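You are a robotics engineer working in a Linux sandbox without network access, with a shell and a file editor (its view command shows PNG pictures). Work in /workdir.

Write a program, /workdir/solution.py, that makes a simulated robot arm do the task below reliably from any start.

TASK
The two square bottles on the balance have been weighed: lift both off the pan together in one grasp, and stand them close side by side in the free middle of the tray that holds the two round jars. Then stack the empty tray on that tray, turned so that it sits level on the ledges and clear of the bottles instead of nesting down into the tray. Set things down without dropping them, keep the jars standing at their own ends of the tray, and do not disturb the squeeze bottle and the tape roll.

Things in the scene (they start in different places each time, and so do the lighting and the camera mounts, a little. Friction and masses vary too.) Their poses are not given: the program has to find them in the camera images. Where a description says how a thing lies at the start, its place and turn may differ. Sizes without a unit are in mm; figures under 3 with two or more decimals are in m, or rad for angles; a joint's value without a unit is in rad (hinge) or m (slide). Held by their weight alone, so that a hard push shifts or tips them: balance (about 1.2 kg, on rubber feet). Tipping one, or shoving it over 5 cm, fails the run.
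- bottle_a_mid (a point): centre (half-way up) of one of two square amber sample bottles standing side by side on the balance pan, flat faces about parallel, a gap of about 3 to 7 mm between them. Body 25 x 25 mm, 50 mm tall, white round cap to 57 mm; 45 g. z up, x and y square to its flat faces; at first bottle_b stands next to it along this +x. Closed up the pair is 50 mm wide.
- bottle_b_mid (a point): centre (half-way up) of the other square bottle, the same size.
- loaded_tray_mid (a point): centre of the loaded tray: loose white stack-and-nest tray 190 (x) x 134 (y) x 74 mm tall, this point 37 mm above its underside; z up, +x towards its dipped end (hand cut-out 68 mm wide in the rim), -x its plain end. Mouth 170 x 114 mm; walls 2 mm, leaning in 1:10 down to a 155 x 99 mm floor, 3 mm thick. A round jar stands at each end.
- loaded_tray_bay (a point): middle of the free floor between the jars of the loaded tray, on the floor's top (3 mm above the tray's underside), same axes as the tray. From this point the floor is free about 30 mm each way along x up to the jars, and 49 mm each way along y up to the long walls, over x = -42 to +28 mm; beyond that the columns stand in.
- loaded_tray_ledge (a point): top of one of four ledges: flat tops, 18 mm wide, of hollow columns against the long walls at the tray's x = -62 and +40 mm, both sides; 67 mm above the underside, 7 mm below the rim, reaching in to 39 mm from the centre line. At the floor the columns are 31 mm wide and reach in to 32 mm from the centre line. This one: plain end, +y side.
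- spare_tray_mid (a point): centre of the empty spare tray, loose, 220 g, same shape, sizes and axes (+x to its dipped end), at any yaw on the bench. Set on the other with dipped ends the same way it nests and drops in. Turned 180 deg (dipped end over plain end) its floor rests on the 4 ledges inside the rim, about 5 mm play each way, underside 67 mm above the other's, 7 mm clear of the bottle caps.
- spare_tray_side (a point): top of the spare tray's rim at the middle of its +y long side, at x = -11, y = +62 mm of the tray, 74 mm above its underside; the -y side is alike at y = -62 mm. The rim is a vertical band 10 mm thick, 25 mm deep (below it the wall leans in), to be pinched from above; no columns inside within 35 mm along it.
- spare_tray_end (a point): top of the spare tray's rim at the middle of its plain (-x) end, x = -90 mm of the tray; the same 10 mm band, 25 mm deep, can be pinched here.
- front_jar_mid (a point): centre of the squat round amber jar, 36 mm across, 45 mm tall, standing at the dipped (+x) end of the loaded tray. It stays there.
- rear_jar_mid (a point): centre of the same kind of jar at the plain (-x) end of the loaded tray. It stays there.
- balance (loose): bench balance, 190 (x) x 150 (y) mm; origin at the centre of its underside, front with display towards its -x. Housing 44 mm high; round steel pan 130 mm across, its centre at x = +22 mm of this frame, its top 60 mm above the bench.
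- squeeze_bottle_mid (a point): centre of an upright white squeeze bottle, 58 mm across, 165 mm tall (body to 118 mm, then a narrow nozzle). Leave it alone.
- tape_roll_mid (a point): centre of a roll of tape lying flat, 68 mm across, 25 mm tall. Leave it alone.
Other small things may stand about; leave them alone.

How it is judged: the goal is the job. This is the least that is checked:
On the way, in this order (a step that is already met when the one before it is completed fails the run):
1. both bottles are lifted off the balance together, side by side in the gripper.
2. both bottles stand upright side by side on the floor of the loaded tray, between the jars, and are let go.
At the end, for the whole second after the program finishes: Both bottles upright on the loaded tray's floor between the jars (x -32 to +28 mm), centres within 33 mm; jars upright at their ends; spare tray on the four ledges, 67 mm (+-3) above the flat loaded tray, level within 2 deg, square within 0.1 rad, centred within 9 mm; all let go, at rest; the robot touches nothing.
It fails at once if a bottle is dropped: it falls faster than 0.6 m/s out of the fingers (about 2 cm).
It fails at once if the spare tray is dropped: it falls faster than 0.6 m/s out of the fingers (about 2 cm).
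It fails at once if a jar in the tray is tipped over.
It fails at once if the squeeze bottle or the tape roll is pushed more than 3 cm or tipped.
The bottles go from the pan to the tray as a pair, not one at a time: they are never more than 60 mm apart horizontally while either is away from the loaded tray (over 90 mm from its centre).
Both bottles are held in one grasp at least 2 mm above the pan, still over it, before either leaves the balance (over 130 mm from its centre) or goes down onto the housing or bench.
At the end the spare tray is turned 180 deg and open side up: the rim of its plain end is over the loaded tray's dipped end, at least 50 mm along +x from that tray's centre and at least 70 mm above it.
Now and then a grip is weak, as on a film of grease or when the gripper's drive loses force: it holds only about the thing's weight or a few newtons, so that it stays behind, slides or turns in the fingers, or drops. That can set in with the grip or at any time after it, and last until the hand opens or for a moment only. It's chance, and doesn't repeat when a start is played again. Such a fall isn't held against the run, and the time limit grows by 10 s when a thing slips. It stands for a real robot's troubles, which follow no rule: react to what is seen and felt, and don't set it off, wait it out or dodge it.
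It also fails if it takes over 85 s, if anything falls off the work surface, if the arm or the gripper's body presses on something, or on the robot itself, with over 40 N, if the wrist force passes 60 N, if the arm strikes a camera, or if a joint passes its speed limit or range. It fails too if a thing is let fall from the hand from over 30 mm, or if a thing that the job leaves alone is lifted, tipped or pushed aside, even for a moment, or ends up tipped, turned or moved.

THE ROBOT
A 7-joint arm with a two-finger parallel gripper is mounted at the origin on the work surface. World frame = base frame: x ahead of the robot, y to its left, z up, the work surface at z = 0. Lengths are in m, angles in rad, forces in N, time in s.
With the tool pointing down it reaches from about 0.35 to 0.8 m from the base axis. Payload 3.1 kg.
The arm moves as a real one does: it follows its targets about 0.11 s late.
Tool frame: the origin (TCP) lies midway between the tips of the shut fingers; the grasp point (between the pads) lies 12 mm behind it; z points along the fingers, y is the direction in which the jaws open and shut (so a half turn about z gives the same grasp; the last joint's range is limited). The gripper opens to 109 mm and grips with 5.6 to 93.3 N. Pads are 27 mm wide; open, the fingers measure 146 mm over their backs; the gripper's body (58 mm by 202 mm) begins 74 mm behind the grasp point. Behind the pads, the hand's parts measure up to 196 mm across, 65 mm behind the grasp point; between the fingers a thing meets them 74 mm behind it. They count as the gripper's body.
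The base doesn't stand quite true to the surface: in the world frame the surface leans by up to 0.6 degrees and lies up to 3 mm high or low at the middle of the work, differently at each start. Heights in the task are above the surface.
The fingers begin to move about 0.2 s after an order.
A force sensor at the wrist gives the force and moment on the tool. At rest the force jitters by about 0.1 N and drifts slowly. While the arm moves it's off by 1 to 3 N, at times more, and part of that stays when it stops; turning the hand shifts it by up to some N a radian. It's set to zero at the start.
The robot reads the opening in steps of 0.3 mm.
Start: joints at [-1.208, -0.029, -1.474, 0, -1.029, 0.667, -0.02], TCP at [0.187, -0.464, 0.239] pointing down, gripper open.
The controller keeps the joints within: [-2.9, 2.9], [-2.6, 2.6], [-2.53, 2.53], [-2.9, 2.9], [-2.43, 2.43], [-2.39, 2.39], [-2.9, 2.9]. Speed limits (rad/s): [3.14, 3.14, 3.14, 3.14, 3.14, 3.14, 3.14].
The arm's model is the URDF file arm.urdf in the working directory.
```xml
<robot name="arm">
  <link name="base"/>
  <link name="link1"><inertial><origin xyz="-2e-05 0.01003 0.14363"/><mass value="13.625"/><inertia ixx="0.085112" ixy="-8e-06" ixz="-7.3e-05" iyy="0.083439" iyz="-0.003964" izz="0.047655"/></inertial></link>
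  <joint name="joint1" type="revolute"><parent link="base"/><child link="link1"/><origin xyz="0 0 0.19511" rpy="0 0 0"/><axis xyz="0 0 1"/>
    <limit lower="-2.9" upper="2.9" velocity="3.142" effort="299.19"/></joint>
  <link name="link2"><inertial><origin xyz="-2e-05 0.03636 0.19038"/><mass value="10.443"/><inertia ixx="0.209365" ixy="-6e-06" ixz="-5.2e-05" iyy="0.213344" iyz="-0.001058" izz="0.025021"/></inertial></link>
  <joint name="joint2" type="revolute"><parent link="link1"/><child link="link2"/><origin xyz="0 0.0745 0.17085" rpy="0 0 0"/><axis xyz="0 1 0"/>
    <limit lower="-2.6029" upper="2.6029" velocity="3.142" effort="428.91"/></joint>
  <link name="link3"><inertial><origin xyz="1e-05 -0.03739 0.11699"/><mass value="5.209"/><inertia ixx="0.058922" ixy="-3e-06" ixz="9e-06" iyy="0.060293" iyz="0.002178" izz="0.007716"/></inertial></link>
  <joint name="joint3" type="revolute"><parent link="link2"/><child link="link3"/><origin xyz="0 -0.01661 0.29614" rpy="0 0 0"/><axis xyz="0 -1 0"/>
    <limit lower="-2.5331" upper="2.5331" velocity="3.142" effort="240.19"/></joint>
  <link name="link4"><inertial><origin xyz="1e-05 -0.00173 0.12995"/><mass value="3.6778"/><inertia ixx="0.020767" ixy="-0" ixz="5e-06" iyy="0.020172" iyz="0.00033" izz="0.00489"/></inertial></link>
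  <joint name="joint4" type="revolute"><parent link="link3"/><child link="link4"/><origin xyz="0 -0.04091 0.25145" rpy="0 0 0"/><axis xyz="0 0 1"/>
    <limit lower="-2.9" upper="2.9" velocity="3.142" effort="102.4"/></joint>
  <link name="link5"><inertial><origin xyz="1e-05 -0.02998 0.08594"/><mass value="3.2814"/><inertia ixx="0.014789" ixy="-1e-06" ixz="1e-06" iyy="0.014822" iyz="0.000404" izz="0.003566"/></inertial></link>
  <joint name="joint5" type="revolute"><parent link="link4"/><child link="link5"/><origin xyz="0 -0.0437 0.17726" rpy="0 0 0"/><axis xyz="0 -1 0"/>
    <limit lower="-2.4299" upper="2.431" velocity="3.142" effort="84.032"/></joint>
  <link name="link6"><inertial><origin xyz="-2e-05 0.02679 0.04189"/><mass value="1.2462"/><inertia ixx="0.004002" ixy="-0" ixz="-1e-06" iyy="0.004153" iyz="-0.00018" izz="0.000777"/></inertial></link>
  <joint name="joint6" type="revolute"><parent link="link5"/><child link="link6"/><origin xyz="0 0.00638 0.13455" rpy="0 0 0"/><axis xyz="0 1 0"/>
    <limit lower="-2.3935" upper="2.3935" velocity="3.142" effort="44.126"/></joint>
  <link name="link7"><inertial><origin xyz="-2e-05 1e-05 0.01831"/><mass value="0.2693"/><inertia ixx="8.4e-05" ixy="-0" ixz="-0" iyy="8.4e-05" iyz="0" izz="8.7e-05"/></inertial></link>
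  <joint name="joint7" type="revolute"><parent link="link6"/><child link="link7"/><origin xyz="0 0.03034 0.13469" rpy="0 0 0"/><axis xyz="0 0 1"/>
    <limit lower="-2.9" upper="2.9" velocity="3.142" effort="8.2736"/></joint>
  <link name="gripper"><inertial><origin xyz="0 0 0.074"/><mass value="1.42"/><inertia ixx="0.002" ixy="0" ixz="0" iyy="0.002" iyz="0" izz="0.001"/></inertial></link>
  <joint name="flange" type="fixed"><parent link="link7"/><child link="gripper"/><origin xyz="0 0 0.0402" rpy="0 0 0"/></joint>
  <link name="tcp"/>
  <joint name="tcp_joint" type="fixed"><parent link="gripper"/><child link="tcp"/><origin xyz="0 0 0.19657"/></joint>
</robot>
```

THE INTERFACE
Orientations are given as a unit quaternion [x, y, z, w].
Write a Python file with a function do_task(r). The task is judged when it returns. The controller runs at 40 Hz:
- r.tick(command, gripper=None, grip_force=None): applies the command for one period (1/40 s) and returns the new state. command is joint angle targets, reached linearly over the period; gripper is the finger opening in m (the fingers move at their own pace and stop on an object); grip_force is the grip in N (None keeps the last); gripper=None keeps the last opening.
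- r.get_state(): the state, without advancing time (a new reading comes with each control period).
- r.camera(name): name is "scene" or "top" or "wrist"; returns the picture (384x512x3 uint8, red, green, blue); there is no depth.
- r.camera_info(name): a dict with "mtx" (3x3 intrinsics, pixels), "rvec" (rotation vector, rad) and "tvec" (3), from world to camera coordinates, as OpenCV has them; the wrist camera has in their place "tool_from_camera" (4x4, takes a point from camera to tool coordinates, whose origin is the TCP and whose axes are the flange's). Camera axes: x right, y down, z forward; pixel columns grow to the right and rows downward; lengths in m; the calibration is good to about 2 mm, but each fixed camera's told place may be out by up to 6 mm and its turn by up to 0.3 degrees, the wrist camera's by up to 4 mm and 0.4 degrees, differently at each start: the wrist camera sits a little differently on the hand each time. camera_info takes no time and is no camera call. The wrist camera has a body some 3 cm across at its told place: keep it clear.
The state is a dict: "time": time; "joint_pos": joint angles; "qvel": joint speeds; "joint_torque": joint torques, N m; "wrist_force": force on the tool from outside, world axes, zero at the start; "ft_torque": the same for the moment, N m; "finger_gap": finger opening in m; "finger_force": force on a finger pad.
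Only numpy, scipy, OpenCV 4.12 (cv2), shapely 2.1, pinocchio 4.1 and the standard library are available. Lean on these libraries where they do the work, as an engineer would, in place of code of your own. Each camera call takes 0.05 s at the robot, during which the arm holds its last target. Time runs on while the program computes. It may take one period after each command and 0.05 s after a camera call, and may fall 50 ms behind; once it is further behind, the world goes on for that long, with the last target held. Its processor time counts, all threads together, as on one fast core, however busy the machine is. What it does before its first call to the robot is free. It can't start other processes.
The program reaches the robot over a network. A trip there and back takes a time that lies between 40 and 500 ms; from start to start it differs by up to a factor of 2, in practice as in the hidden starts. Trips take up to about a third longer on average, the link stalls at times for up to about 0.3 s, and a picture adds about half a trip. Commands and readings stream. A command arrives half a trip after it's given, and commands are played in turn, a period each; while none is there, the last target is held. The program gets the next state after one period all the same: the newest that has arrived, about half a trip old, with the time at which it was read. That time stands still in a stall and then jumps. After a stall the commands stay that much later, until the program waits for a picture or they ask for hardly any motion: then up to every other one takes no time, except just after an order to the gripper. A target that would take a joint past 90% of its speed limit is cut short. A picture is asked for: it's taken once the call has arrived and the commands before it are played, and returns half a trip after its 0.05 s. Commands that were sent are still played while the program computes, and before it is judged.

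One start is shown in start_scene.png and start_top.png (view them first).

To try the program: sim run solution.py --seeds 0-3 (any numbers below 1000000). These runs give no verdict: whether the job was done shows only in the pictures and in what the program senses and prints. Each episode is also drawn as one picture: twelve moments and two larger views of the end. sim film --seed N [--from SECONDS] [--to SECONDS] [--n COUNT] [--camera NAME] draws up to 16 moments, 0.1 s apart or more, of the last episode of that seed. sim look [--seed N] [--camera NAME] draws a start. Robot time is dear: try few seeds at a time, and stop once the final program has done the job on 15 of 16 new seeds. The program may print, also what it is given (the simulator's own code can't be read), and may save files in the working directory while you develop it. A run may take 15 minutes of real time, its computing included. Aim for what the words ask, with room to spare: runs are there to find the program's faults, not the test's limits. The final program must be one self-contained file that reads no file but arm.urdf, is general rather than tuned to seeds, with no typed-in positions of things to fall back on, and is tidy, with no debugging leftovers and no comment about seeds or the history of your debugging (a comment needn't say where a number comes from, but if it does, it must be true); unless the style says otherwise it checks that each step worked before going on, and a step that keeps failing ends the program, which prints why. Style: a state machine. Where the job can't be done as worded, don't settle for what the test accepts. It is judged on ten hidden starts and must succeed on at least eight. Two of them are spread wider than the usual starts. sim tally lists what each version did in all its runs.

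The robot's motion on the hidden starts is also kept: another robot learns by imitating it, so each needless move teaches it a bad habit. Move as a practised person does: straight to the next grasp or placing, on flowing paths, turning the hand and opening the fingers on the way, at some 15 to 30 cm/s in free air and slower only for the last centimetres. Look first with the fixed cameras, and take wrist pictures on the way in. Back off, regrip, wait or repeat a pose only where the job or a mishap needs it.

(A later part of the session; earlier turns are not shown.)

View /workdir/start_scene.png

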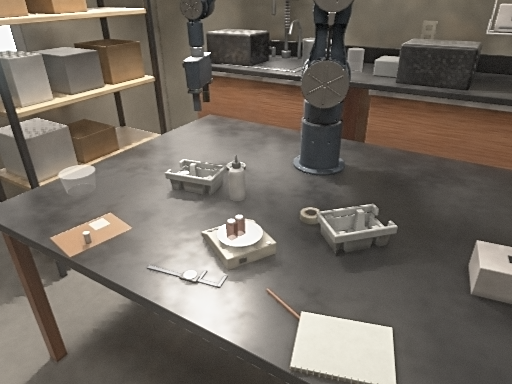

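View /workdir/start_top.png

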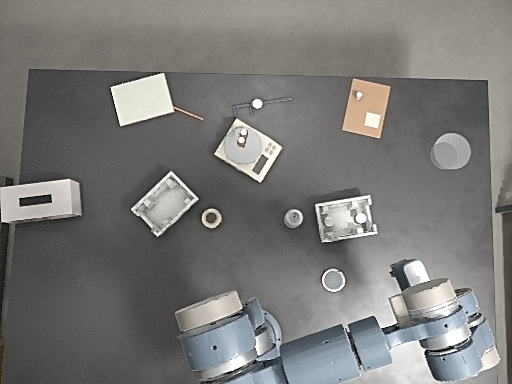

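```bash
cd /workdir; python - <<'E'
s=open('dev/vision.py').read()
a=s.index("    steps = steps[2:-2]\n"); b=s.index("def patch(")
s=s[:a]+'''    before, at, after, steps = fall[:, :-2], fall[:, 1:-1], fall[:, 2:], steps[3:-3]
    peaks = (at > 5) & (at >= before) & (at >= after)
    offsets = steps + 0.25 * (after - before) / np.maximum(2 * at - before - after, 1e-3)
    best = np.arange(len(at)), (peaks * at * np.exp(-0.5 * (steps / reach) ** 2)).argmax(axis=1)
    return offsets[best] * peaks[best], peaks[best]


'''+s[b:]
s=s.replace("np.arange(-reach - 1, reach + 1.1, 0.5)","np.arange(-reach - 1.5, reach + 1.6, 0.5)")
open('dev/vision.py','w').write(s)
E
sed -i 's/-.0105,-.0115,.008,0)/-.0112,-.0122,.0089,0)/' dev/t_cal3.py; python dev/t_cal3.py data/p2_0.pkl
```

```text
[ 4.05  3.98 -2.1  -0.92 -7.38 -4.29 -1.33  0.01  2.8   2.32  4.01 -8.8   0.    0.    0.   -0.   -0.06  0.38 -0.  ] [0.14 0.08 0.21 0.28 0.41 0.18]
cam in tool [ -83.26  -14.12 -174.7 ] [ -84.06  -15.45 -177.39] [ 1.36 -2.31 -9.57]
0.08 [-0.57  0.57 -0.11  0.9   3.3   1.45] [0.29 0.09 0.12 0.19 0.1  0.25]
0.05 [-1.27  0.66  0.38  0.67  2.25 -0.23] [0.54 0.29 0.65 0.27 1.01 0.16]
0.0301 [-0.09  0.51 -0.12 -0.09  1.44 -0.13] [0.17 0.36 0.35 0.15 0.13 0.17]
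0.05 [ 0.36  0.93 -0.21  0.24  1.18  0.31] [0.3  0.23 0.34 0.27 0.28 0.11]
0.0259 [-0.01  1.21  0.2  -0.19  0.12  0.74] [0.33 0.11 0.34 0.12 0.2  0.12]
0.0259 [ 0.7   0.95 -0.08 -0.01  1.35  0.72] [0.19 0.44 0.07 0.3  0.07 0.04]
0.05 [0.36 1.18 0.05 0.46 1.61 0.17] [0.31 0.09 0.44 0.19 0.22 0.12]
0.05 [-0.09  1.21 -0.18  0.56  1.21  0.37] [0.26 0.17 0.36 0.2  0.08 0.17]
0.05 [ 0.73  0.29  0.38 -0.19  1.84 -0.02] [0.19 0.24 0.25 0.21 0.24 0.16]
0.0701 [0.19 1.01 0.1  0.61 2.3  0.55] [0.11 0.39 0.49 0.24 0.24 0.04]
0.05 [-0.41  0.17  0.18 -0.08  1.24  0.91] [0.41 0.47 0.19 0.16 0.2  0.08]
0.0006 [-0.04  0.27  0.08 -0.3   0.    0.  ] [0.18 0.16 0.31 0.11 0.   0.  ]
```

```bash
cd /workdir; cat > solution.py <<'E'
"""Move two bottles from the balance into the loaded tray, then stack the spare tray on it.

The fixed cameras give rough places; a wrist picture on the way in to each grasp and placing
makes them exact. Models of the things' edges are fitted to the pictures, and one Gaussian
estimate (`World`) ties things, bench and cameras together. `Job` is the state machine.
"""
import itertools
from collections import Counter

import cv2
import numpy as np
import pinocchio as pin
import shapely
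from scipy.interpolate import CubicHermiteSpline
from scipy.optimize import approx_fprime

# ---------------------------------------------------------------- sizes (m)

TRAY_X, TRAY_Y, TRAY_TOP = 0.095, 0.067, 0.074      # half sizes, and height of the rim
RIM_WIDTH, RIM_DEPTH, RIM_ROUND = 0.010, 0.025, 0.002
TRAY_FLOOR, DIP_HALF = 0.003, 0.034
LEDGE_XS, LEDGE_Y, LEDGE_HALF, LEDGE_TOP = (-0.062, 0.040), 0.039, 0.009, 0.067
JAR_X, JAR_RADIUS, JAR_TOP = 0.049, 0.018, 0.048
BALANCE_X, BALANCE_Y, BALANCE_TOP = 0.095, 0.075, 0.044
BALANCE_KNEE, BALANCE_FRONT = -0.045, 0.022         # from this x the housing slopes down to this height
PAN_X, PAN_RADIUS, PAN_TOP = 0.022, 0.065, 0.060
BOTTLE_WIDTH, CAP_RADIUS, CAP_TOP = 0.025, 0.0105, 0.057
SQUEEZE_RADIUS, SQUEEZE_SHOULDER, SQUEEZE_NECK, SQUEEZE_TOP = 0.029, 0.118, 0.016, 0.165
PAD_HALF, FINGER_THICK = 0.0135, 0.0185
BODY_X, BODY_Y, BODY_START = 0.029, 0.101, 0.077    # the hand's body, and its distance behind the TCP
WORK_CENTRE = np.array([0.55, 0.0])
WORK_RADII = (0.25, 0.90)                           # things are looked for this far from the base

# ---------------------------------------------------------------- motion and grips

PERIOD = 1 / 40
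SPEED, ACCELERATION = 0.27, 0.9
NEAR_SPEED, NEAR_ACCELERATION = 0.15, 0.55          # the last stretch down to a thing
TURN_SPEED, TURN_ACCELERATION = 1.5, 4.5
CREEP_SPEED, TOUCH_FORCE = 0.007, 4.0
FINGER_SPEED = 0.06
WRIST_RANGE, JOINT_SPEED = 2.7, 2.6
HEADROOM, ELBOW_ROOM = 0.018, 0.02                  # kept clear above and beside things on the way
PICTURE_AGE = 0.095                                 # a picture is older than the reading that follows it
PIXEL_NOISE = 1.0

PAIR_OPEN, PAIR_RELEASE, PAIR_FORCE = 0.074, 0.060, 30.0
PAIR_HOLDS = (0.022, 0.033)                         # fingertips above the bottles' feet: usual, and high
BAY_X = -0.002
RIM_OPEN, RIM_FORCE, RIM_HOLD = 0.024, 60.0, 0.053
TRIES = 4
BOTTLES = ("bottle_a", "bottle_b")


class Failure(Exception):
    """The job can't go on."""


# ---------------------------------------------------------------- geometry

def frame(position=(0, 0, 0), turn=(0, 0, 0)):
    """4x4 transform from a position and a rotation vector."""
    out = np.eye(4)
    out[:3, :3] = pin.exp3(np.array(turn, float))
    out[:3, 3] = position
    return out


def flat(x, y, yaw, z=0.0):
    return frame((x, y, z), (0, 0, yaw))


def apply(transform, points):
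    return np.asarray(points) @ transform[:3, :3].T + transform[:3, 3]


def heading(transform):
    return np.arctan2(transform[1, 0], transform[0, 0])


def lean(transform):
    """Angle between a frame's z axis and the vertical."""
    return np.arccos(min(1.0, abs(transform[2, 2])))


def wrap(angle):
    return (angle + np.pi) % (2 * np.pi) - np.pi


def corners(xs, ys, zs):
    return np.array(list(itertools.product(xs, ys, zs)))


def shadow(points):
    """Outline of a set of points (or of several sets) seen from above."""
    return shapely.convex_hull(shapely.multipoints(np.asarray(points)[..., :2]))


DOWN = frame(turn=(np.pi, 0, 0))
HALF_TURN = flat(0, 0, np.pi)
TRAY_BOX = corners((-TRAY_X, TRAY_X), (-TRAY_Y, TRAY_Y), (0, TRAY_TOP))
BALANCE_BOX = corners((-BALANCE_X, BALANCE_X), (-BALANCE_Y, BALANCE_Y), (0, PAN_TOP))
BOTTLE_BOX = corners(*[(-BOTTLE_WIDTH / 2, BOTTLE_WIDTH / 2)] * 2, (0, CAP_TOP))
BODY_BOX = corners((-BODY_X, BODY_X), (-BODY_Y, BODY_Y), (-BODY_START,))


def finger_box(gap):
    return corners((-PAD_HALF, PAD_HALF), (-gap / 2 - FINGER_THICK, gap / 2 + FINGER_THICK), (0,))


def hand_pose(place):
    """The tool's pose at a place, which is x, y, z, yaw and two small tilts away from pointing down."""
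    x, y, z, yaw, *tilt = place
    return flat(x, y, yaw, z) @ frame(turn=(*tilt, 0)) @ DOWN


def hand_place(pose, near):
    """The place of a tool pose, with its yaw within a half turn of `near`."""
    yaw = near + wrap(heading(pose) - near)
    for _ in range(3):
        tilt = pin.log3((flat(0, 0, -yaw) @ pose @ DOWN)[:3, :3])
        yaw += tilt[2]
    return np.array([*pose[:3, 3], yaw, *tilt[:2]])


def wrist_angle(place):
    """The last joint's angle at a place."""
    return np.pi + np.arctan2(place[1], place[0]) - place[3]


def hand_places(pose):
    """The places that give a tool pose with the last joint within its range."""
    place = hand_place(pose, np.pi + np.arctan2(pose[1, 3], pose[0, 3]))
    return [place] if abs(wrist_angle(place)) < WRIST_RANGE else []


def raised(place, height):
    return place + [0, 0, height, 0, 0, 0]


# ---------------------------------------------------------------- edge models
# A model has one row per edge point: position (3), direction along the edge (3), rounding
# radius, and depth of the face below it. In a picture the brighter side is on the left.

def line(a, b, step=0.005, radius=0.0, face=0.0):
    a, b = np.array(a, float), np.array(b, float)
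    length = np.linalg.norm(b - a)
    n = max(2, round(length / step))
    points = a + np.outer((np.arange(n) + 0.5) / n, b - a)
    return np.c_[points, np.tile([*(b - a) / length, radius, face], (n, 1))]


def outline(points, **options):
    return np.vstack([line(a, b, **options) for a, b in zip(points, points[1:])])


def rectangle(x0, x1, y0, y1, z):
    return outline([(x0, y0, z), (x1, y0, z), (x1, y1, z), (x0, y1, z), (x0, y0, z)])


def circle(z, radius, n=24, face=0.0, dark=False):
    angles = np.arange(n) * 2 * np.pi / n
    c, s, zero, sense = np.cos(angles), np.sin(angles), np.zeros(n), -1 if dark else 1
    return np.c_[radius * c, radius * s, zero + z, -sense * s, sense * c, zero, zero, zero + face]


def moved(model, transform):
    return np.c_[apply(transform, model[:, :3]), model[:, 3:6] @ transform[:3, :3].T, model[:, 6:]]


def rim_edges():
    x, y, z = TRAY_X - RIM_ROUND, TRAY_Y - RIM_ROUND, TRAY_TOP - RIM_ROUND
    return outline([(x, DIP_HALF, z), (x, y, z), (-x, y, z), (-x, -y, z), (x, -y, z), (x, -DIP_HALF, z)],
                   radius=RIM_ROUND, face=RIM_DEPTH - 2 * RIM_ROUND)


def ledge_edges():
    y, wall, z = LEDGE_Y, LEDGE_Y + 0.014, LEDGE_TOP
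    paths = []
    for x in LEDGE_XS:
        a, b = x - LEDGE_HALF, x + LEDGE_HALF
        paths += [[(a, wall, z), (a, y, z), (b, y, z), (b, wall, z)],
                  [(b, -wall, z), (b, -y, z), (a, -y, z), (a, -wall, z)]]
    return np.vstack([outline(path, step=0.004, radius=0.0004) for path in paths])


def housing_edges():
    x, y, knee, top, low = BALANCE_X, BALANCE_Y, BALANCE_KNEE, BALANCE_TOP, BALANCE_FRONT
    return np.vstack([outline([(knee, -y, top), (x, -y, top), (x, y, top), (knee, y, top)], face=0.035),
                      outline([(knee, y, top), (-x, y, low), (-x, -y, low), (knee, -y, top)], face=0.018)])


def pad_edges(gap):
    """Tip and back of each green pad's face towards the wrist camera, in the tool frame."""
    tip, root, y, back = -0.0114, -0.0124, gap / 2, gap / 2 + 0.0089
    return np.vstack([line((tip, y + 0.001, 0), (tip, y + 0.007, 0), 0.001),
                      line((tip, -y - 0.007, 0), (tip, -y - 0.001, 0), 0.001),
                      line((tip, back, -0.002), (root, back, -0.022), 0.003),
                      line((root, -back, -0.022), (tip, -back, -0.002), 0.003)])


def hand_boxes(gap):
    """Boxes around the parts of the hand that the wrist camera sees, in the tool frame."""
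    boxes = [corners((-0.021, 0.03), (-0.13, 0.13), (-0.088, -0.12))]
    for side in (1, -1):
        inner = side * (gap / 2 - 0.001)
        boxes.append(corners((-0.015, 0.015), (inner, inner + side * 0.021), (0, -0.09)))
        boxes.append(corners((-0.018, 0.018), (inner + side * 0.012, inner + side * 0.07), (-0.075, -0.09)))
    return boxes


RIM, LEDGES, HOUSING = rim_edges(), ledge_edges(), housing_edges()
TRAY = np.vstack([RIM, LEDGES])
RIM_BAND = np.vstack([rectangle(-TRAY_X, TRAY_X, -TRAY_Y, TRAY_Y, TRAY_TOP),
                      rectangle(TRAY_X - RIM_WIDTH, RIM_WIDTH - TRAY_X, RIM_WIDTH - TRAY_Y, TRAY_Y - RIM_WIDTH,
                                TRAY_TOP)])
DISPLAY = rectangle(-0.053, -0.078, -0.010, 0.058, 0.034)
SQUEEZE = np.vstack([circle(SQUEEZE_SHOULDER, SQUEEZE_RADIUS, 40), circle(SQUEEZE_SHOULDER, 0.013, 20, dark=True)])
# A bottle as the wrist camera sees it from its -x side: the cap, and the foot of the near face.
BOTTLE = np.vstack([circle(CAP_TOP, CAP_RADIUS, 32, face=0.007),
                    line((-BOTTLE_WIDTH / 2, -0.008, 0), (-BOTTLE_WIDTH / 2, 0.008, 0), 0.002)])


# ---------------------------------------------------------------- pictures

def sample(image, pixels):
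    points = np.asarray(pixels, np.float32)
    values = cv2.remap(image, points.reshape(len(points), -1, 2), None, cv2.INTER_LINEAR,
                       borderMode=cv2.BORDER_REPLICATE)
    return values.reshape(points.shape[:-1] + image.shape[2:])


def gradient_field(grey, blur):
    """Brightness gradient with its length squashed, so that edges count and contrast hardly does."""
    smooth = cv2.GaussianBlur(grey, (0, 0), 0.7)
    dx, dy = cv2.Sobel(smooth, -1, 1, 0, scale=1 / 8), cv2.Sobel(smooth, -1, 0, 1, scale=1 / 8)
    length = cv2.magnitude(dx, dy) + 12
    return cv2.GaussianBlur(cv2.merge([dx / length, dy / length]), (0, 0), blur)


def best_shift(grey, pixels, normals, search):
    """The shift of a whole model, in pixels, that lays it best on the picture's edges."""
    steps = np.arange(-search, search + 1, 2)
    shifts = np.array(list(itertools.product(steps, steps)))
    slopes = sample(gradient_field(grey, 1.2), shifts[:, None] + pixels)
    return shifts[np.einsum("snk,nk->s", slopes, normals).argmin()]


def find_edges(grey, pixels, normals, reach):
    """Offset along each normal to the best bright-to-dark step, and whether there is one."""
    steps = np.arange(-reach - 1.5, reach + 1.6, 0.5)
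    along = np.c_[-normals[:, 1], normals[:, 0]]
    probes = pixels[:, None] + steps[:, None] * normals[:, None]
    profile = sum(sample(grey, probes + k * along[:, None]) for k in (-1, 0, 1)) / 3
    fall = (profile[:, :-4] + profile[:, 1:-3] - profile[:, 3:-1] - profile[:, 4:]) / 3
    before, at, after, steps = fall[:, :-2], fall[:, 1:-1], fall[:, 2:], steps[3:-3]
    peaks = (at > 5) & (at >= before) & (at >= after)
    offsets = steps + 0.25 * (after - before) / np.maximum(2 * at - before - after, 1e-3)
    best = np.arange(len(at)), (peaks * at * np.exp(-0.5 * (steps / reach) ** 2)).argmax(axis=1)
    return offsets[best] * peaks[best], peaks[best]


class View:
    """A picture with its camera. A wrist picture also has the tool's pose and the finger gap."""

    def __init__(self, name, image, info, tool=None, gap=None):
        self.name, self.image, self.mtx, self.tool, self.gap = name, image, np.array(info["mtx"]), tool, gap
        self.grey = cv2.cvtColor(image, cv2.COLOR_RGB2GRAY).astype(np.float32)
        if tool is None:
            self.mount = np.linalg.inv(frame(np.ravel(info["tvec"]), np.ravel(info["rvec"])))
            self.pose, self.hand = self.mount, []
        else:
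            self.mount = np.array(info["tool_from_camera"])
            self.pose, self.hand = tool @ self.mount, [apply(tool, box) for box in hand_boxes(gap)]

    def project(self, points, pose=None):
        """Pixels and depths of world points."""
        pose = self.pose if pose is None else pose
        local = (np.asarray(points) - pose[:3, 3]) @ pose[:3, :3] @ self.mtx.T
        return local[..., :2] / local[..., 2:], local[..., 2]

    def project_edges(self, model, pose=None):
        """Pixels of edge points given in the world, and the normals towards their darker side."""
        pixels, depth = self.project(model[:, :3], pose)
        along = self.project(model[:, :3] + 1e-4 * model[:, 3:6], pose)[0] - pixels
        normals = np.c_[-along[:, 1], along[:, 0]] / np.linalg.norm(along, axis=1)[:, None]
        return pixels + normals * (self.mtx[0, 0] * model[:, 6] / depth)[:, None], normals

    def visible(self, model, covers):
        """Which edge points are in the picture, uncovered, and without a face showing beside them."""
        pixels, normals = self.project_edges(model)
        mask = np.zeros(self.grey.shape, np.uint8)
        mask[3:-3, 3:-3] = 255
        for points in covers:
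            cv2.fillConvexPoly(mask, cv2.convexHull(self.project(points)[0].round().astype(np.int32)), 0)
        keep = sample(mask, pixels) == 255
        if self.tool is not None:
            face = self.project(model[:, :3] - np.outer(model[:, 7], [0, 0, 1]))[0] - self.project(model[:, :3])[0]
            keep &= (face * normals).sum(axis=1) < 1.5
        return keep

    def edge_strength(self, model):
        """Brightness step across each edge point, squashed into -1..1."""
        pixels, normals = self.project_edges(model)
        step = sample(self.grey, pixels - normals) - sample(self.grey, pixels + normals)
        return step / (np.abs(step) + 30)

    def best_strength(self, model, poses):
        """Mean edge strength of a model at the best of some poses."""
        strengths = self.edge_strength(np.vstack([moved(model, pose) for pose in poses]))
        return strengths.reshape(len(poses), -1).mean(axis=1).max()

    def greenness(self):
        red, green, blue = cv2.split(self.image.astype(np.float32))
        return cv2.GaussianBlur(8 * green - 4 * (red + blue), (0, 0), 0.8)


class Finder:
    """Finds a flat outline anywhere on the bench by correlating it with a plan view."""
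    CELL, ORIGIN, SHAPE = 0.004, np.array([0.0, -0.8]), (400, 256)

    def __init__(self, model, yaws):
        self.height, self.yaws, self.spectra = model[:, 2].mean(), yaws, []
        for yaw in yaws:
            turned = moved(model, flat(0, 0, yaw))
            cells = np.round(turned[:, :2] / self.CELL).astype(int)
            template = np.zeros((*self.SHAPE, 2), np.float32)
            np.add.at(template, (cells[:, 1], cells[:, 0]), np.c_[-turned[:, 4], turned[:, 3]] / len(model))
            self.spectra.append(cv2.dft(template))
        self.places = np.dstack(np.meshgrid(*map(np.arange, self.SHAPE[::-1]))) * self.CELL + self.ORIGIN
        radius = np.linalg.norm(self.places, axis=2)
        self.outside = (radius < WORK_RADII[0]) | (radius > WORK_RADII[1])

    def search(self, view, count, apart):
        """The best `count` matches, at least `apart` from each other, as (score, x, y, yaw)."""
        plan = sample(view.grey, view.project(np.dstack([self.places, np.full(self.SHAPE, self.height)]))[0])
        spectrum = cv2.dft(gradient_field(plan, 0.7))
        best, best_yaw = np.zeros(self.SHAPE, np.float32), np.zeros(self.SHAPE, np.float32)
        for yaw, template in zip(self.yaws, self.spectra):
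            score = cv2.idft(cv2.mulSpectrums(spectrum, template, 0, conjB=True), flags=cv2.DFT_SCALE)[..., 0]
            best_yaw[score > best] = yaw
            np.maximum(best, score, out=best)
        best[self.outside] = 0
        found = []
        for _ in range(count):
            cell = np.unravel_index(best.argmax(), best.shape)
            found.append((best[cell], *self.places[cell], best_yaw[cell]))
            cv2.circle(best, (int(cell[1]), int(cell[0])), round(apart / self.CELL), 0, -1)
        return found


def nudges(xs, ys):
    return [frame(shift) for shift in corners(xs, ys, [0])]


def ledge_evidence(view, pose):
    """How clearly a tray's ledges show where `pose` puts them. They tell its two ends apart."""
    ledges = LEDGES[view.visible(moved(LEDGES, pose), view.hand)]
    slack = (0,) if view.name == "wrist" else (-0.002, 0, 0.002)
    return view.best_strength(ledges, [pose @ n for n in nudges(slack, slack)]) if len(ledges) else 0.0


def jar_evidence(view, pose):
    """How clearly a round lid shows at each end of a tray."""
    lid = circle(JAR_TOP, JAR_RADIUS - 0.001)
    shifts = nudges(np.linspace(-0.006, 0.006, 5), np.linspace(-0.009, 0.009, 7))
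    return np.mean([view.best_strength(lid, [pose @ flat(x, 0, 0) @ n for n in shifts]) for x in (JAR_X, -JAR_X)])


def column_evidence(view, x, y):
    """How clearly the squeeze bottle's upright sides show at a place, in a view from the side."""
    facing = flat(x, y, np.arctan2(y - view.pose[1, 3], x - view.pose[0, 3]))
    r, low, high = SQUEEZE_RADIUS, 0.06, 0.105
    sides = np.vstack([line((0, -r, low), (0, -r, high)), line((0, r, high), (0, r, low))])
    return view.best_strength(sides, [facing @ n for n in nudges([0], np.linspace(-0.021, 0.021, 15))])


def find_caps(view, base, radius):
    """The best pair of white caps on amber bottles standing on the frame `base`, or None."""
    cell = 0.001
    axis = np.arange(-radius, radius + cell / 2, cell)
    places = apply(base, np.dstack([*np.meshgrid(axis, axis), np.full((len(axis),) * 2, CAP_TOP)]))
    plan = sample(view.image, view.project(places)[0]).astype(np.float32)
    r = np.hypot(*np.mgrid[-16:17, -16:17]) * cell
    disc, ring = r < CAP_RADIUS - 0.002, (r > CAP_RADIUS + 0.001) & (r < CAP_RADIUS + 0.005)
    amber = (plan[..., 0] - plan[..., 1] - 4).clip(0, 25)
    score = cv2.filter2D(plan[..., 2] - 4 * amber, -1, disc / disc.sum() - ring / ring.sum())
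    peaks = np.argwhere((score == cv2.dilate(score, np.ones((9, 9)))) & (score > 20))
    peaks = sorted(map(tuple, peaks), key=lambda peak: -score[peak])[:12]
    pairs = [(a, b) for a, b in itertools.combinations(peaks, 2)
             if 0.022 < np.linalg.norm(places[a] - places[b]) < 0.042]
    return [places[peak] for peak in max(pairs, key=lambda pair: score[pair[1]])] if pairs else None


# ---------------------------------------------------------------- estimate of the world

class World:
    """Gaussian estimate of the things' places, the bench plane and the cameras' mounting errors."""

    def __init__(self):
        self.mean, self.cov, self.slots = np.zeros(0), np.zeros((0, 0)), {}
        self.start("bench", np.zeros(3), [0.002, 0.006, 0.006])
        self.start("wrist", np.zeros(6), [0.002] * 3 + [0.003] * 3)
        self.start("top", np.zeros(6), [0.0035] * 3 + [0.003] * 3)
        self.start("sway", np.zeros(6), np.full(6, 1e-3))       # of the tool, at the latest wrist picture

    def __getitem__(self, name):
        return self.mean[self.slots[name]]

    def start(self, name, mean, sigma):
        """Start one part of the estimate, forgetting what was known of it."""
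        if name not in self.slots:
            self.slots[name] = len(self.mean) + np.arange(len(mean))
            self.mean, self.cov = np.pad(self.mean, (0, len(mean))), np.pad(self.cov, (0, len(mean)))
        slot = self.slots[name]
        self.mean[slot] = mean
        self.cov[slot, :] = self.cov[:, slot] = 0
        self.cov[slot, slot] = np.square(sigma)

    def stand(self, name, x, y, yaw, z=0.0, spread=0.01, rise=0.0003, tilt=1e-4):
        """Start a thing's estimate: x, y, yaw, height, roll and pitch on the bench."""
        self.start(name, [x, y, yaw, z, 0, 0], [spread, spread, 0.1, rise, tilt, tilt])

    def loosen(self, name, sigma):
        """Allow that a thing has moved a little."""
        self.cov[self.slots[name], self.slots[name]] += np.square(sigma)

    def turn_round(self, name):
        slot = self.slots[name]
        self.mean[slot[2]] += np.pi
        self.mean[slot[4:]] *= -1
        self.cov[slot[4:], :] *= -1
        self.cov[:, slot[4:]] *= -1

    def part(self, name, mean):
        return (self.mean if mean is None else mean)[self.slots[name]]

    def offset(self, name, mean=None):
        values = self.part(name, mean)
        return frame(values[:3], values[3:])

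    def bench(self, mean=None):
        z, roll, pitch = self.part("bench", mean)
        return frame((*WORK_CENTRE, z), (roll, pitch, 0)) @ frame((*-WORK_CENTRE, 0))

    def pose(self, name, mean=None):
        x, y, yaw, z, roll, pitch = self.part(name, mean)
        return self.bench(mean) @ flat(x, y, yaw, z) @ frame(turn=(roll, pitch, 0))

    def tool(self, view, mean=None):
        return view.tool @ self.offset("sway", mean)

    def camera(self, view, mean=None):
        mount = view.mount @ self.offset(view.name, mean)
        return mount if view.tool is None else self.tool(view, mean) @ mount

    def fit(self, view, names, edges, covers=(), search=0, reaches=(5, 3, 2, 2), need=0.45, image=None):
        """Match a model to a picture; if the share `need` of its edges is found, update the estimate.

        `edges(mean)` gives the model in the world and `names` are the things it depends on. `covers`
        are point sets that hide it, and `search` is how many pixels it may be off as a whole."""
        image = view.grey if image is None else image
        used = np.concatenate([self.slots[name] for name in (view.name, "sway", "bench", *names)])
        view.pose = self.camera(view)
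        keep = view.visible(edges(self.mean), covers)
        if keep.sum() < 12:
            return False

        def predict(change):
            mean = self.mean.copy()
            mean[used] += change
            return view.project_edges(edges(mean)[keep], self.camera(view, mean))

        before = self.cov[np.ix_(used, used)]
        prior, change = np.linalg.inv(before), np.zeros(len(used))
        for round_, reach in enumerate(reaches):
            pixels, normals = predict(change)
            if round_ < 2:
                jacobian = approx_fprime(change, lambda c: (predict(c)[0] * normals).sum(axis=1), 1e-6)
            shift = best_shift(image, pixels, normals, search) if search and round_ == 0 else np.zeros(2)
            error, found = find_edges(image, pixels + shift, normals, reach)
            miss = normals @ shift + error + jacobian @ change
            for softness in (1.0, 0.5, 0.3, 0.3):
                weight = found / (1 + (error / (softness * reach)) ** 2) ** 2 / PIXEL_NOISE ** 2
                information = prior + jacobian.T * weight @ jacobian
                change = np.linalg.solve(information, jacobian.T @ (weight * miss))
                error = miss - jacobian @ change
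        if np.mean(found & (np.abs(error) < 0.9)) < need:
            return False
        gain = self.cov[:, used] @ prior
        self.mean = self.mean + gain @ change
        self.cov = self.cov - gain @ (before - np.linalg.inv(information)) @ gain.T
        self.cov = (self.cov + self.cov.T) / 2
        view.pose = self.camera(view)
        return True

    def fit_standing(self, view, names, model, covers=(), **options):
        return self.fit(view, names, lambda mean: np.vstack([moved(model, self.pose(name, mean)) for name in names]),
                        [*view.hand, *covers], **options)

    def fit_held(self, view, held, model, sigma, **options):
        """Where things sit in the hand, given where they are expected; None if they aren't seen."""
        slips = ["slip_" + name for name in held]
        for slip in slips:
            self.start(slip, np.zeros(6), sigma)

        def poses(mean=None):
            return {name: self.offset(slip, mean) @ held[name] for name, slip in zip(held, slips)}

        def edges(mean):
            return np.vstack([moved(model, self.tool(view, mean) @ pose) for pose in poses(mean).values()])

        return poses() if self.fit(view, slips, edges, view.hand, **options) else None

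    def fit_pads(self, view):
        """Correct the wrist camera's mounting from where the finger pads show."""
        pads = pad_edges(view.gap)
        return self.fit(view, [], lambda mean: moved(pads, self.tool(view, mean)), search=10, reaches=(3, 2, 2),
                        need=0.6, image=view.greenness())


# ---------------------------------------------------------------- motion

class Stroke:
    """Progress from 0 to 1 over a distance and a turn, with smooth ramps of speed at both ends."""

    def __init__(self, distance, turn=0.0, speed=SPEED, acceleration=ACCELERATION):
        distance, turn = abs(distance) + 1e-6, abs(turn) + 1e-6
        push = min(acceleration / distance, TURN_ACCELERATION / turn, 100.0) * 2 / np.pi
        self.rate = min(speed / distance, TURN_SPEED / turn, np.sqrt(push))
        self.ramp = self.rate / push
        self.duration = 1 / self.rate + self.ramp

    def __call__(self, time):
        return self.rate * (self.run_up(time) - self.run_up(time - 1 / self.rate))

    def run_up(self, time):
        ramping = np.clip(time, 0, self.ramp)
        return (ramping - self.ramp / np.pi * np.sin(np.pi * ramping / self.ramp)) / 2 + np.maximum(time - self.ramp, 0)

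    def times(self, progress):
        """When each amount of progress is reached."""
        times = np.linspace(0, self.duration, 100)
        return np.interp(progress, self(times), times)


def track(start, goal, progress):
    """Places along the way across: straight, but bowed outwards where that would pass near the base."""
    share = np.asarray(progress)[:, None]
    places = start + share * (goal - start)
    ends = np.array([start[:2], goal[:2]])
    radii, angles = np.linalg.norm(ends, axis=1), np.arctan2(ends[:, 1], ends[:, 0])
    angle = angles[0] + share * (angles[1] - angles[0])
    arc = (radii[0] + share * (radii[1] - radii[0])) * np.c_[np.cos(angle), np.sin(angle)]
    nearest = shapely.LineString(ends).distance(shapely.Point(0, 0))
    bow = np.clip((min(0.40, radii.min()) - nearest) / (radii.min() - nearest + 1e-6), 0, 1)
    places[:, :2] += bow * (arc - places[:, :2])
    return places


def lowest_heights(places, parts, obstacles):
    """The least TCP height between successive places at which `parts` of the hand clear the obstacles."""
    poses = [hand_pose(place) for place in places]
    heights = np.zeros(len(places) - 1)
    for part in parts:
        points = np.array([apply(pose, part) for pose in poses])
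        swept = shadow(np.concatenate([points[:-1], points[1:]], axis=1))
        hang = (places[:, 2] - points[..., 2].min(axis=1)).max()
        for shape, top in obstacles:
            near = shapely.dwithin(swept, shape, ELBOW_ROOM)
            heights[near] = np.maximum(heights[near], top + HEADROOM + hang)
    return heights


def arch(start, goal, parts, obstacles):
    """A path up, across and down, the three strokes overlapping as far as the obstacles allow."""
    progress = np.linspace(0, 1, 33)
    places = track(start, goal, progress)
    length = np.linalg.norm(np.diff(places[:, :2], axis=0), axis=1).sum()
    across = Stroke(length, np.abs(goal - start)[3:].max())
    floor = lowest_heights(places, parts, obstacles)
    if length < 0.01 and np.abs(goal - start)[3:].max() < 0.1:
        floor[:] = 0
    top = max(floor.max() + 0.15 * min(length, 0.15), start[2], goal[2])
    rise, fall = top - start[2] + 1e-9, top - goal[2] + 1e-9
    up, down = Stroke(rise, speed=0.2), Stroke(fall, speed=0.2, acceleration=NEAR_ACCELERATION)
    passing = across.times(progress)
    wait = max(0.0, (up.times((floor - start[2]) / rise) - passing[:-1]).max())
    sink = (wait + passing[1:] - down.times((top - floor) / fall)).max()
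    times = np.arange(1, np.ceil(max(up.duration, wait + across.duration, sink + down.duration) / PERIOD) + 1) * PERIOD
    path = track(start, goal, across(times - wait))
    path[:, 2] = start[2] + rise * up(times) - fall * down(times - max(sink, 0.0))
    return path


def straight(start, goal, creep=0.0):
    """A path to a near goal that lines up first; it then creeps on downwards by `creep`."""
    change = goal - start
    vertical = Stroke(change[2], speed=NEAR_SPEED, acceleration=NEAR_ACCELERATION)
    lining_up = Stroke(np.linalg.norm(change[:2]), np.abs(change[3:]).max(), NEAR_SPEED, NEAR_ACCELERATION)
    wait = max(0.0, lining_up.duration - 0.45 * vertical.duration)
    arrive = wait + vertical.duration
    slow = Stroke(creep, speed=CREEP_SPEED, acceleration=0.1)
    times = np.arange(1, np.ceil((arrive + (slow.duration if creep else 0)) / PERIOD) + 1) * PERIOD
    path = start + np.outer(lining_up(times), change)
    path[:, 2] = start[2] + change[2] * vertical(times - wait) - creep * slow(times - arrive + 0.15)
    return path


class Arm:
    """The robot: follows paths of places, works the fingers and takes pictures."""

    def __init__(self, robot, model):
        self.robot, self.model, self.data, self.tcp = robot, model, model.createData(), model.getFrameId("tcp")
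        self.state = robot.get_state()
        self.joints = np.array(self.state["joint_pos"])
        self.place = hand_place(self.tool_pose(), np.pi + self.joints[0] - self.joints[6])
        self.posture = np.array([0, 0, -self.joints[4] / self.joints[2], 0, 1, 0, 0])    # both elbows bend alike
        self.opening = self.opening_goal = self.gap
        self.force = PAIR_FORCE

    @property
    def gap(self):
        return self.state["finger_gap"]

    def tool_pose(self, joints=None):
        pin.framesForwardKinematics(self.model, self.data, self.state["joint_pos"] if joints is None else joints)
        return self.data.oMf[self.tcp].homogeneous.copy()

    def solve(self, place):
        goal, joints = hand_pose(place), self.joints.copy()
        for _ in range(12):
            pose = self.tool_pose(joints)
            error = np.r_[goal[:3, 3] - pose[:3, 3], pin.log3(goal[:3, :3] @ pose[:3, :3].T), -self.posture @ joints]
            if np.abs(error).max() < 1e-6:
                break
            jacobian = pin.computeFrameJacobian(self.model, self.data, joints, self.tcp, pin.LOCAL_WORLD_ALIGNED)
            joints += np.linalg.solve(np.vstack([jacobian, self.posture]), error)
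        if (np.abs(error).max() > 1e-4 or np.abs(joints - self.joints).max() > JOINT_SPEED * PERIOD
                or np.any(np.abs(joints) > self.model.upperPositionLimit - 0.02)):
            raise Failure(f"the arm can't reach {np.round(place[:3], 3)}")
        return joints

    def step(self, place=None):
        if place is not None:
            self.joints, self.place = self.solve(place), place
        self.opening += np.clip(self.opening_goal - self.opening, -FINGER_SPEED * PERIOD, FINGER_SPEED * PERIOD)
        self.state = self.robot.tick(self.joints, gripper=self.opening, grip_force=self.force)

    def wait(self, seconds, until=lambda: False):
        """Hold still for a time or until something is so; tells whether it is."""
        for _ in range(round(seconds / PERIOD)):
            if until():
                return True
            self.step()
        return until()

    def follow(self, path, alarm=lambda: False, brake=0.3):
        """Follow a path; on an alarm, brake along it and return False."""
        for index, place in enumerate(path):
            self.step(place)
            if alarm():
                for at in index + np.cumsum(np.linspace(1, 0, round(brake / PERIOD) + 2)[1:-1]):
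                    self.step(np.array([np.interp(at, np.arange(len(path)), column) for column in path.T]))
                return False
        return True

    def picture(self, name):
        return View(name, self.robot.camera(name), self.robot.camera_info(name))

    def wrist_picture(self):
        """A wrist picture, and how far the tool swayed while it was taken."""
        self.wait(0.125)
        before = self.state
        image = self.robot.camera("wrist")
        self.state = self.robot.get_state()
        self.wait(0.5, until=lambda: self.state["time"] > before["time"] + PICTURE_AGE)
        times, angles, speeds = ([before[key], self.state[key]] for key in ("time", "joint_pos", "qvel"))
        joints = CubicHermiteSpline(times, angles, speeds)(times[1] - PICTURE_AGE)
        sway = np.linalg.norm((self.tool_pose() - self.tool_pose(before["joint_pos"]))[:3, 3])
        return View("wrist", image, self.robot.camera_info("wrist"), self.tool_pose(joints), self.gap), sway

    def lower(self, goal, early, late):
        """Go down to `early` above a goal, then creep to `late` below it until something is touched.

        Returns how far above the goal the touch came, or None if there was none."""
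        rest = self.state["wrist_force"][2]
        path = straight(self.place, raised(goal, early), creep=early + late)

        def touching():
            creeping = self.tool_pose()[2, 3] < goal[2] + early + 0.001
            return self.state["wrist_force"][2] - rest > TOUCH_FORCE * (1 if creeping else 2)

        if self.follow(path, touching, brake=0) and not self.wait(0.3, touching):
            return None
        height = self.tool_pose()[2, 3]
        for place in np.linspace(self.place, raised(self.place, height - self.place[2]), 4)[1:]:
            self.step(place)
        return height - goal[2]

    def grip(self, width, force):
        """Close on a thing; tells whether it is felt, at about that width."""
        self.opening_goal, self.force = max(0.0, width - 0.012), force
        self.wait(1.5, until=lambda: self.state["finger_force"] > 0.7 * force and self.gap < width + 0.003)
        return self.holds(width) and self.state["finger_force"] > 0.5 * force

    def holds(self, width):
        return abs(self.gap - width) < 0.003

    def release(self, opening):
        self.opening, self.opening_goal = min(self.gap, opening), opening
        if not self.wait(2.0, until=lambda: self.gap > opening - 0.004):
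            raise Failure("the fingers don't open")


# ---------------------------------------------------------------- the job

class Job:
    """State machine. Each state is a method that does one step, checks it and returns the next state."""

    def __init__(self, robot):
        yaws = np.radians(np.arange(0, 360, 5))
        self.tray_finder = Finder(RIM_BAND, yaws[:36])
        self.balance_finder = Finder(np.vstack([HOUSING, DISPLAY, DISPLAY]), yaws)
        self.squeeze_finder = Finder(SQUEEZE, [0.0])
        self.world = World()
        self.arm = Arm(robot, pin.buildModelFromUrdf("arm.urdf"))
        self.held = {}          # name: pose in the tool frame
        self.grip = None        # the planned pose of the tool in the frame of the thing to be taken
        self.setbacks = Counter()

    def run(self):
        state = self.survey
        while state is not None:
            state = state()

    def retry(self, state, reason):
        """Go back to a state after a setback, unless that keeps happening."""
        self.setbacks[state.__name__] += 1
        if self.setbacks[state.__name__] >= TRIES:
            raise Failure(f"{reason}, after {TRIES} tries")
        print(f"{self.arm.state['time']:.1f} s: {reason}; trying again")
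        return state

    # ------------------------------------------------------------ helpers

    def look(self):
        view, sway = self.arm.wrist_picture()
        self.world.start("sway", np.zeros(6), np.repeat([1, 2], 3) * (0.0003 + 0.2 * sway))
        self.world.fit_pads(view)
        return view

    def obstacles(self, without=()):
        """Outline and top of each thing standing on the bench."""
        boxes = {"balance": BALANCE_BOX, "loaded": TRAY_BOX, "spare": TRAY_BOX, **dict.fromkeys(BOTTLES, BOTTLE_BOX)}
        points = [apply(self.world.pose(name), box) for name, box in boxes.items()
                  if name not in (*self.held, *without)]
        squeeze = shapely.Point(self.world["squeeze"][:2])
        return [(shadow(p), p[:, 2].max()) for p in points] + [(squeeze.buffer(SQUEEZE_RADIUS), SQUEEZE_SHOULDER),
                                                               (squeeze.buffer(SQUEEZE_NECK), SQUEEZE_TOP)]

    def load(self):
        """Corners of what is held, in the tool frame."""
        return [apply(pose, TRAY_BOX if name == "spare" else BOTTLE_BOX) for name, pose in self.held.items()]

    def travel(self, goal, opening=None, alarm=lambda: False):
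        """Go to a place over whatever is in the way, setting the fingers once they have risen clear."""
        arm = self.arm
        parts = [finger_box(max(arm.gap, opening or 0)), BODY_BOX, *self.load()]
        clutter = (shapely.Point(0, 0).buffer(2), TRAY_TOP)
        path = arch(arm.place, goal, parts, [*self.obstacles(), clutter])
        if opening is None:
            return arm.follow(path, alarm)
        rising = np.argmax(path[:, 2] > min(arm.place[2] + 0.06, path[:, 2].max() - 0.001))
        arm.follow(path[:rising])
        arm.opening_goal = opening
        return arm.follow(path[rising:])

    def crowding(self, place, gap, without):
        """Cost of a hand place for being close to things other than `without`, or far from the base."""
        cost = 50 * max(0.0, np.hypot(*place[:2]) - 0.76)
        for part in (finger_box(gap), BODY_BOX):
            points = apply(hand_pose(place), part)
            for shape, top in self.obstacles(without):
                room = max(shadow(points).distance(shape), points[:, 2].min() - top)
                cost += 500 * max(0.0, 0.012 - room)
        return cost

    def turning(self, *places):
        """Cost of going through some places, in radians of the last joint."""
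        return np.abs(np.diff([wrist_angle(place) for place in (self.arm.place, *places)])).sum()

    def pair_pose(self):
        """Frame of the standing pair: between their feet, with y along the pair."""
        a, b = (self.world[name] for name in BOTTLES)
        x, y, _, z = (a + b)[:4] / 2
        return self.world.bench() @ flat(x, y, np.arctan2(*(b - a)[1::-1]) + np.pi / 2, z)

    def stand_bottles(self, caps, z, yaw=0.0):
        for name, cap in zip(BOTTLES, apply(np.linalg.inv(self.world.bench()), caps)):
            self.world.stand(name, cap[0], cap[1], yaw, z, spread=0.003)

    def pan_pose(self):
        return self.world.pose("balance") @ frame((PAN_X, 0, PAN_TOP))

    def bay_pose(self):
        return self.world.pose("loaded") @ frame((BAY_X, 0, TRAY_FLOOR))

    def stack_pose(self):
        return self.world.pose("loaded") @ flat(0, 0, np.pi, LEDGE_TOP)

    def nearest(self, pose):
        """The place closest to the present one for a tool pose or its half-turned twin."""
        return min(hand_places(pose) + hand_places(pose @ HALF_TURN), key=self.turning)

    def see_tray(self, view, name, covers=(), search=22):
        """Refine a standing tray's place from a wrist picture, checking which end is which."""
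        world = self.world
        if not world.fit_standing(view, [name], RIM, covers, search=search):
            return False
        pose = world.pose(name)
        if ledge_evidence(view, pose @ HALF_TURN) > ledge_evidence(view, pose) + 0.1:
            world.turn_round(name)
        world.fit_standing(view, [name], TRAY, covers, reaches=(2, 2))
        return True

    def stand_tray(self, top, name, x, y, yaw):
        if ledge_evidence(top, flat(x, y, yaw + np.pi)) > ledge_evidence(top, flat(x, y, yaw)):
            yaw += np.pi
        self.world.stand(name, x, y, yaw)
        return self.world.fit_standing(top, [name], TRAY, reaches=(2, 2, 1.5), need=0.3)

    # ------------------------------------------------------------ states

    def survey(self):
        """Find everything roughly with the fixed cameras."""
        world, top, scene = self.world, self.arm.picture("top"), self.arm.picture("scene")
        score, *balance = self.balance_finder.search(top, 1, 0.1)[0]
        world.stand("balance", *balance)
        if score < 0.4 or not world.fit_standing(top, ["balance"], HOUSING, reaches=(2, 2, 1.5), need=0.3):
            return self.retry(self.survey, "the balance isn't seen")

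        trays = [match[1:] for match in self.tray_finder.search(top, 4, 0.1)
                 if np.hypot(match[1] - balance[0], match[2] - balance[1]) > 0.1][:2]
        trays.sort(key=lambda tray: -jar_evidence(top, flat(*tray)))
        if not all(self.stand_tray(top, name, *tray) for name, tray in zip(("loaded", "spare"), trays)):
            return self.retry(self.survey, "the trays aren't seen")

        _, x, y, _ = max(self.squeeze_finder.search(top, 4, 0.04),
                         key=lambda match: match[0] + 0.5 * column_evidence(scene, *match[1:3]))
        world.stand("squeeze", x, y, 0.0)
        world.fit_standing(top, ["squeeze"], SQUEEZE[:40], reaches=(2, 1.5))

        caps = find_caps(top, self.pan_pose(), PAN_RADIUS)
        if caps is None:
            return self.retry(self.survey, "the bottles aren't seen on the pan")
        self.stand_bottles(caps, PAN_TOP)
        return self.reach_bottles

    def reach_bottles(self):
        """Come in over the bottles, turned to squeeze them together, and look."""
        world, options = self.world, []
        for hold, flip, turn in itertools.product(PAIR_HOLDS, (np.eye(4), HALF_TURN), (np.eye(4), HALF_TURN)):
            grip = frame((0, 0, hold)) @ DOWN @ flip
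            for take, put in itertools.product(hand_places(self.pair_pose() @ grip),
                                               hand_places(self.bay_pose() @ turn @ grip)):
                cost = self.turning(take, put) + 10 * hold + self.crowding(put, PAIR_RELEASE, ["loaded"])
                options.append((cost, hold, take))
        _, hold, take = min(options, key=lambda option: option[0])
        self.grip = frame((0, 0, hold)) @ DOWN
        self.travel(raised(take, CAP_TOP - hold + 0.045), PAIR_OPEN)

        view = self.look()
        world.fit_standing(view, ["balance"], HOUSING, search=22)
        caps = find_caps(view, self.pair_pose(), 0.05)
        if caps is not None:
            self.stand_bottles(caps, world[BOTTLES[0]][3], heading(view.tool))
        if caps is None or not world.fit_standing(view, BOTTLES, BOTTLE, reaches=(4, 3, 2)):
            return self.retry(self.reach_bottles, "the two bottles aren't seen standing side by side")
        return self.grasp_bottles

    def grasp_bottles(self):
        arm, pair = self.arm, self.pair_pose()
        if not self.descend(self.nearest(pair @ self.grip)):
            return self.retry(self.reach_bottles, "the fingers met something beside the bottles")
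        if not arm.grip(2 * BOTTLE_WIDTH, PAIR_FORCE):
            arm.release(PAIR_OPEN)
            return self.retry(self.reach_bottles, "the bottles aren't felt in the grip")
        x, _, z = (np.linalg.inv(arm.tool_pose()) @ pair)[:3, 3]
        self.held = {name: frame((x, side * BOTTLE_WIDTH / 2, z)) @ DOWN for name, side in zip(BOTTLES, (1, -1))}
        return self.carry_bottles

    def descend(self, goal):
        """Go down to a grasp with open fingers; tells whether the way was free."""
        arm, rest = self.arm, self.arm.state["wrist_force"][2]
        return arm.follow(straight(arm.place, goal), lambda: arm.state["wrist_force"][2] - rest > 8, brake=0)

    def bottles_goal(self):
        """The hand's place at which the held bottles stand in the bay."""
        a, b = self.held.values()
        pair = frame((a[:3, 3] + b[:3, 3]) / 2) @ DOWN
        pair[2, 3] = max(a[2, 3], b[2, 3])
        return min((place for turn in (np.eye(4), HALF_TURN)
                    for place in hand_places(self.bay_pose() @ turn @ np.linalg.inv(pair))), key=self.turning)

    def carry_bottles(self):
        """Lift the pair, bring it over the bay, and look at it and at the tray."""
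        arm = self.arm
        if not self.travel(raised(self.bottles_goal(), TRAY_TOP + 0.02), alarm=lambda: not arm.holds(2 * BOTTLE_WIDTH)):
            return self.recover_bottles
        view = self.look()
        held = self.world.fit_held(view, self.held, BOTTLE, [0.002, 0.0003, 0.004, 0.005, 0.05, 0.01], search=8)
        if held is None:
            return self.recover_bottles
        self.held = held
        if not self.see_tray(view, "loaded", [apply(view.tool, box) for box in self.load()]):
            return self.retry(self.carry_bottles, "the loaded tray isn't seen")
        return self.place_bottles

    def recover_bottles(self):
        self.held = {}
        self.arm.release(PAIR_OPEN)
        return self.retry(self.reach_bottles, "the bottles slipped out of the fingers")

    def place_bottles(self):
        arm, world = self.arm, self.world
        touch = arm.lower(self.bottles_goal(), early=0.002, late=0.008)
        if touch is not None and touch > 0.012:
            return self.retry(self.carry_bottles, "the bottles met something above the tray's floor")
        arm.release(PAIR_RELEASE)
        tool = arm.tool_pose()
        self.stand_bottles([(tool @ pose)[:3, 3] for pose in self.held.values()], TRAY_FLOOR, heading(tool))
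        self.held = {}
        view = self.look()
        if not world.fit_standing(view, BOTTLES, BOTTLE, search=6):
            raise Failure("the bottles aren't seen standing in the tray")
        return self.reach_tray

    def reach_tray(self):
        """Choose where to pinch the spare tray, come in over that place, and look."""
        spare, options = self.world.pose("spare"), []
        side, end = TRAY_Y - RIM_WIDTH / 2, TRAY_X - RIM_WIDTH / 2
        for (x, y, yaw, cost), flip in itertools.product(
                [(-0.003, side, 0, 0), (-0.003, -side, 0, 0), (-end, 0, np.pi / 2, 3)], (0, np.pi)):
            grip = flat(x, y, yaw + flip, RIM_HOLD) @ DOWN
            for take, put in itertools.product(hand_places(spare @ grip), hand_places(self.stack_pose() @ grip)):
                crowding = self.crowding(take, RIM_OPEN, ["spare"]) + self.crowding(put, RIM_OPEN, ["spare", "loaded"])
                options.append((cost + self.turning(take, put) + crowding, grip, take))
        _, self.grip, take = min(options, key=lambda option: option[0])
        self.travel(raised(take, 0.07), RIM_OPEN)

        if not self.see_tray(self.look(), "spare"):
            return self.retry(self.reach_tray, "the spare tray isn't seen")
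        if abs(wrap(heading(self.world.pose("spare")) - heading(spare))) > 1:
            return self.retry(self.reach_tray, "the spare tray lies the other way round")
        return self.grasp_tray

    def grasp_tray(self):
        arm, spare = self.arm, self.world.pose("spare")
        if not self.descend(hand_place(spare @ self.grip, arm.place[3])):
            return self.retry(self.reach_tray, "the fingers met something beside the rim")
        if not arm.grip(RIM_WIDTH, RIM_FORCE):
            arm.release(RIM_OPEN)
            return self.retry(self.reach_tray, "the rim isn't felt in the grip")
        self.held = {"spare": np.linalg.inv(self.grip)}
        self.held["spare"][[0, 2], 3] = (np.linalg.inv(arm.tool_pose()) @ spare)[[0, 2], 3]
        return self.carry_tray

    def tray_goal(self):
        """The hand's place at which the held tray rests on the ledges."""
        pose = self.stack_pose() @ np.linalg.inv(self.held["spare"])
        return hand_place(pose, np.pi + np.arctan2(pose[1, 3], pose[0, 3]))

    def carry_tray(self):
        """Lift the spare tray, bring it over the other, and look at how it sits in the hand."""
        arm = self.arm
        if not self.travel(raised(self.tray_goal(), 0.028), alarm=lambda: not arm.holds(RIM_WIDTH)):
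            return self.recover_tray
        held = self.world.fit_held(self.look(), self.held, TRAY, [0.002, 0.0003, 0.003, 0.02, 0.05, 0.005], search=8)
        if held is None:
            return self.recover_tray
        self.held = held
        return self.stack_tray

    def recover_tray(self):
        raise Failure("the tray slipped")

    def stack_tray(self):
        arm = self.arm
        touch = arm.lower(self.tray_goal(), early=0.003, late=0.006)
        arm.release(RIM_OPEN)
        self.held = {}
        return self.check_stack

    def check_stack(self):
        """Draw the hand back and see that the spare tray sits level on the ledges."""
        arm, world = self.arm, self.world
        x, y, yaw = world["loaded"][:3]
        world.stand("spare", x, y, yaw + np.pi, LEDGE_TOP, rise=0.005, tilt=0.05)
        arm.follow(straight(arm.place, raised(arm.place, 0.06)))
        if not self.see_tray(self.look(), "spare", search=10):
            raise Failure("the stacked tray isn't seen")
        error = np.linalg.inv(self.stack_pose()) @ world.pose("spare")
        print("stack", np.round(error[:3, 3] * 1e3, 1), np.round(np.degrees([lean(error), heading(error)]), 2))
        return None


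def do_task(r):
    cv2.setNumThreads(1)
    try:
        Job(r).run()
        print("Done.")
    except Failure as failure:
        print(f"Stopped: {failure}.")
E
cat > dev/rec.py <<'E'
import sys,os,pickle,time,traceback
sys.path.insert(0,'/workdir')
import numpy as np
import solution as S
class Rec:
    def __init__(s,r):
        s.r=r; s.ev=[]; s.marks=[]
        s.name=f"/workdir/data/run_{len([f for f in os.listdir('/workdir/data') if f.startswith('run_')]):03d}.pkl"; print(s.name)
    def tick(s,q,gripper=None,grip_force=None):
        st=s.r.tick(q,gripper=gripper,grip_force=grip_force); s.ev.append(('tick',(np.array(q),gripper,grip_force),st)); return st
    def get_state(s): st=s.r.get_state(); s.ev.append(('state',None,st)); return st
    def camera(s,n): im=s.r.camera(n); s.ev.append(('cam',n,im)); return im
    def camera_info(s,n): i=s.r.camera_info(n); s.ev.append(('info',n,i)); return i
    def save(s): pickle.dump((s.ev,s.marks),open(s.name,'wb'))
def do_task(r):
    R=Rec(r); S.cv2.setNumThreads(1)
    low=S.Arm.lower
    def lower(a,*x,**k): t=low(a,*x,**k); print('  touch',None if t is None else round(t*1e3,1),'mm'); return t
    S.Arm.lower=lower
    try:
        j=S.Job(R); st=j.survey
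        while st: R.marks.append((j.arm.state['time'],st.__name__)); st=st()
        print('Done')
    except S.Failure as f: print('Stopped',f)
    except Exception: traceback.print_exc(file=sys.stdout)
    finally: S.Arm.lower=low; R.save()
E
cat > dev/t_survey.py <<'E'
import sys,pickle,time; sys.path.insert(0,'.')
from solution import *
d=pickle.load(open('data/p1.pkl','rb')); cv2.setNumThreads(1)
class R:
    def get_state(s): return dict(d['log'][0][1])
    def camera(s,n): return cv2.imread(f'data/look/{n}_{s.k}.png')[...,::-1].copy()
    def camera_info(s,n): return d[n+'_info']
r=R(); j=Job(r); tiles=[]
for k in range(int(sys.argv[1]),int(sys.argv[2])):
    r.k=k; j.world=World(); j.setbacks.clear(); t=time.process_time(); nx=j.survey(); t=time.process_time()-t
    v=j.arm.picture('top'); im=v.image.copy(); W=j.world; sc=j.arm.picture('scene')
    if nx.__name__!='reach_bottles': print(k,'FAIL'); continue
    print(k,round(t,2),[round(float(ledge_evidence(v,W.pose(n))-ledge_evidence(v,W.pose(n)@HALF_TURN)),2) for n in('loaded','spare')],[(round(float(m[0]),2),round(float(column_evidence(sc,*m[1:3])),2)) for m in j.squeeze_finder.search(v,3,.04)])
    P=lambda n,p:tuple(v.project(apply(W.pose(n),p),W.camera(v))[0].round().astype(int).tolist())
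    for n,c in(('loaded',(255,0,0)),('spare',(0,0,255))): cv2.line(im,P(n,[0,0,.07]),P(n,[.07,0,.07]),c,1)
    cv2.circle(im,P('squeeze',[0,0,.118]),12,(0,255,0)); cv2.line(im,*[P(n,[0,0,.057]) for n in BOTTLES],(255,0,255))
    tiles.append(im[95:270,100:420])
cv2.imwrite('/tmp/m.png',np.vstack([np.hstack(tiles[i:i+6]) for i in range(0,len(tiles)//6*6,6)])[...,::-1])
E
python dev/t_survey.py 0 48
```

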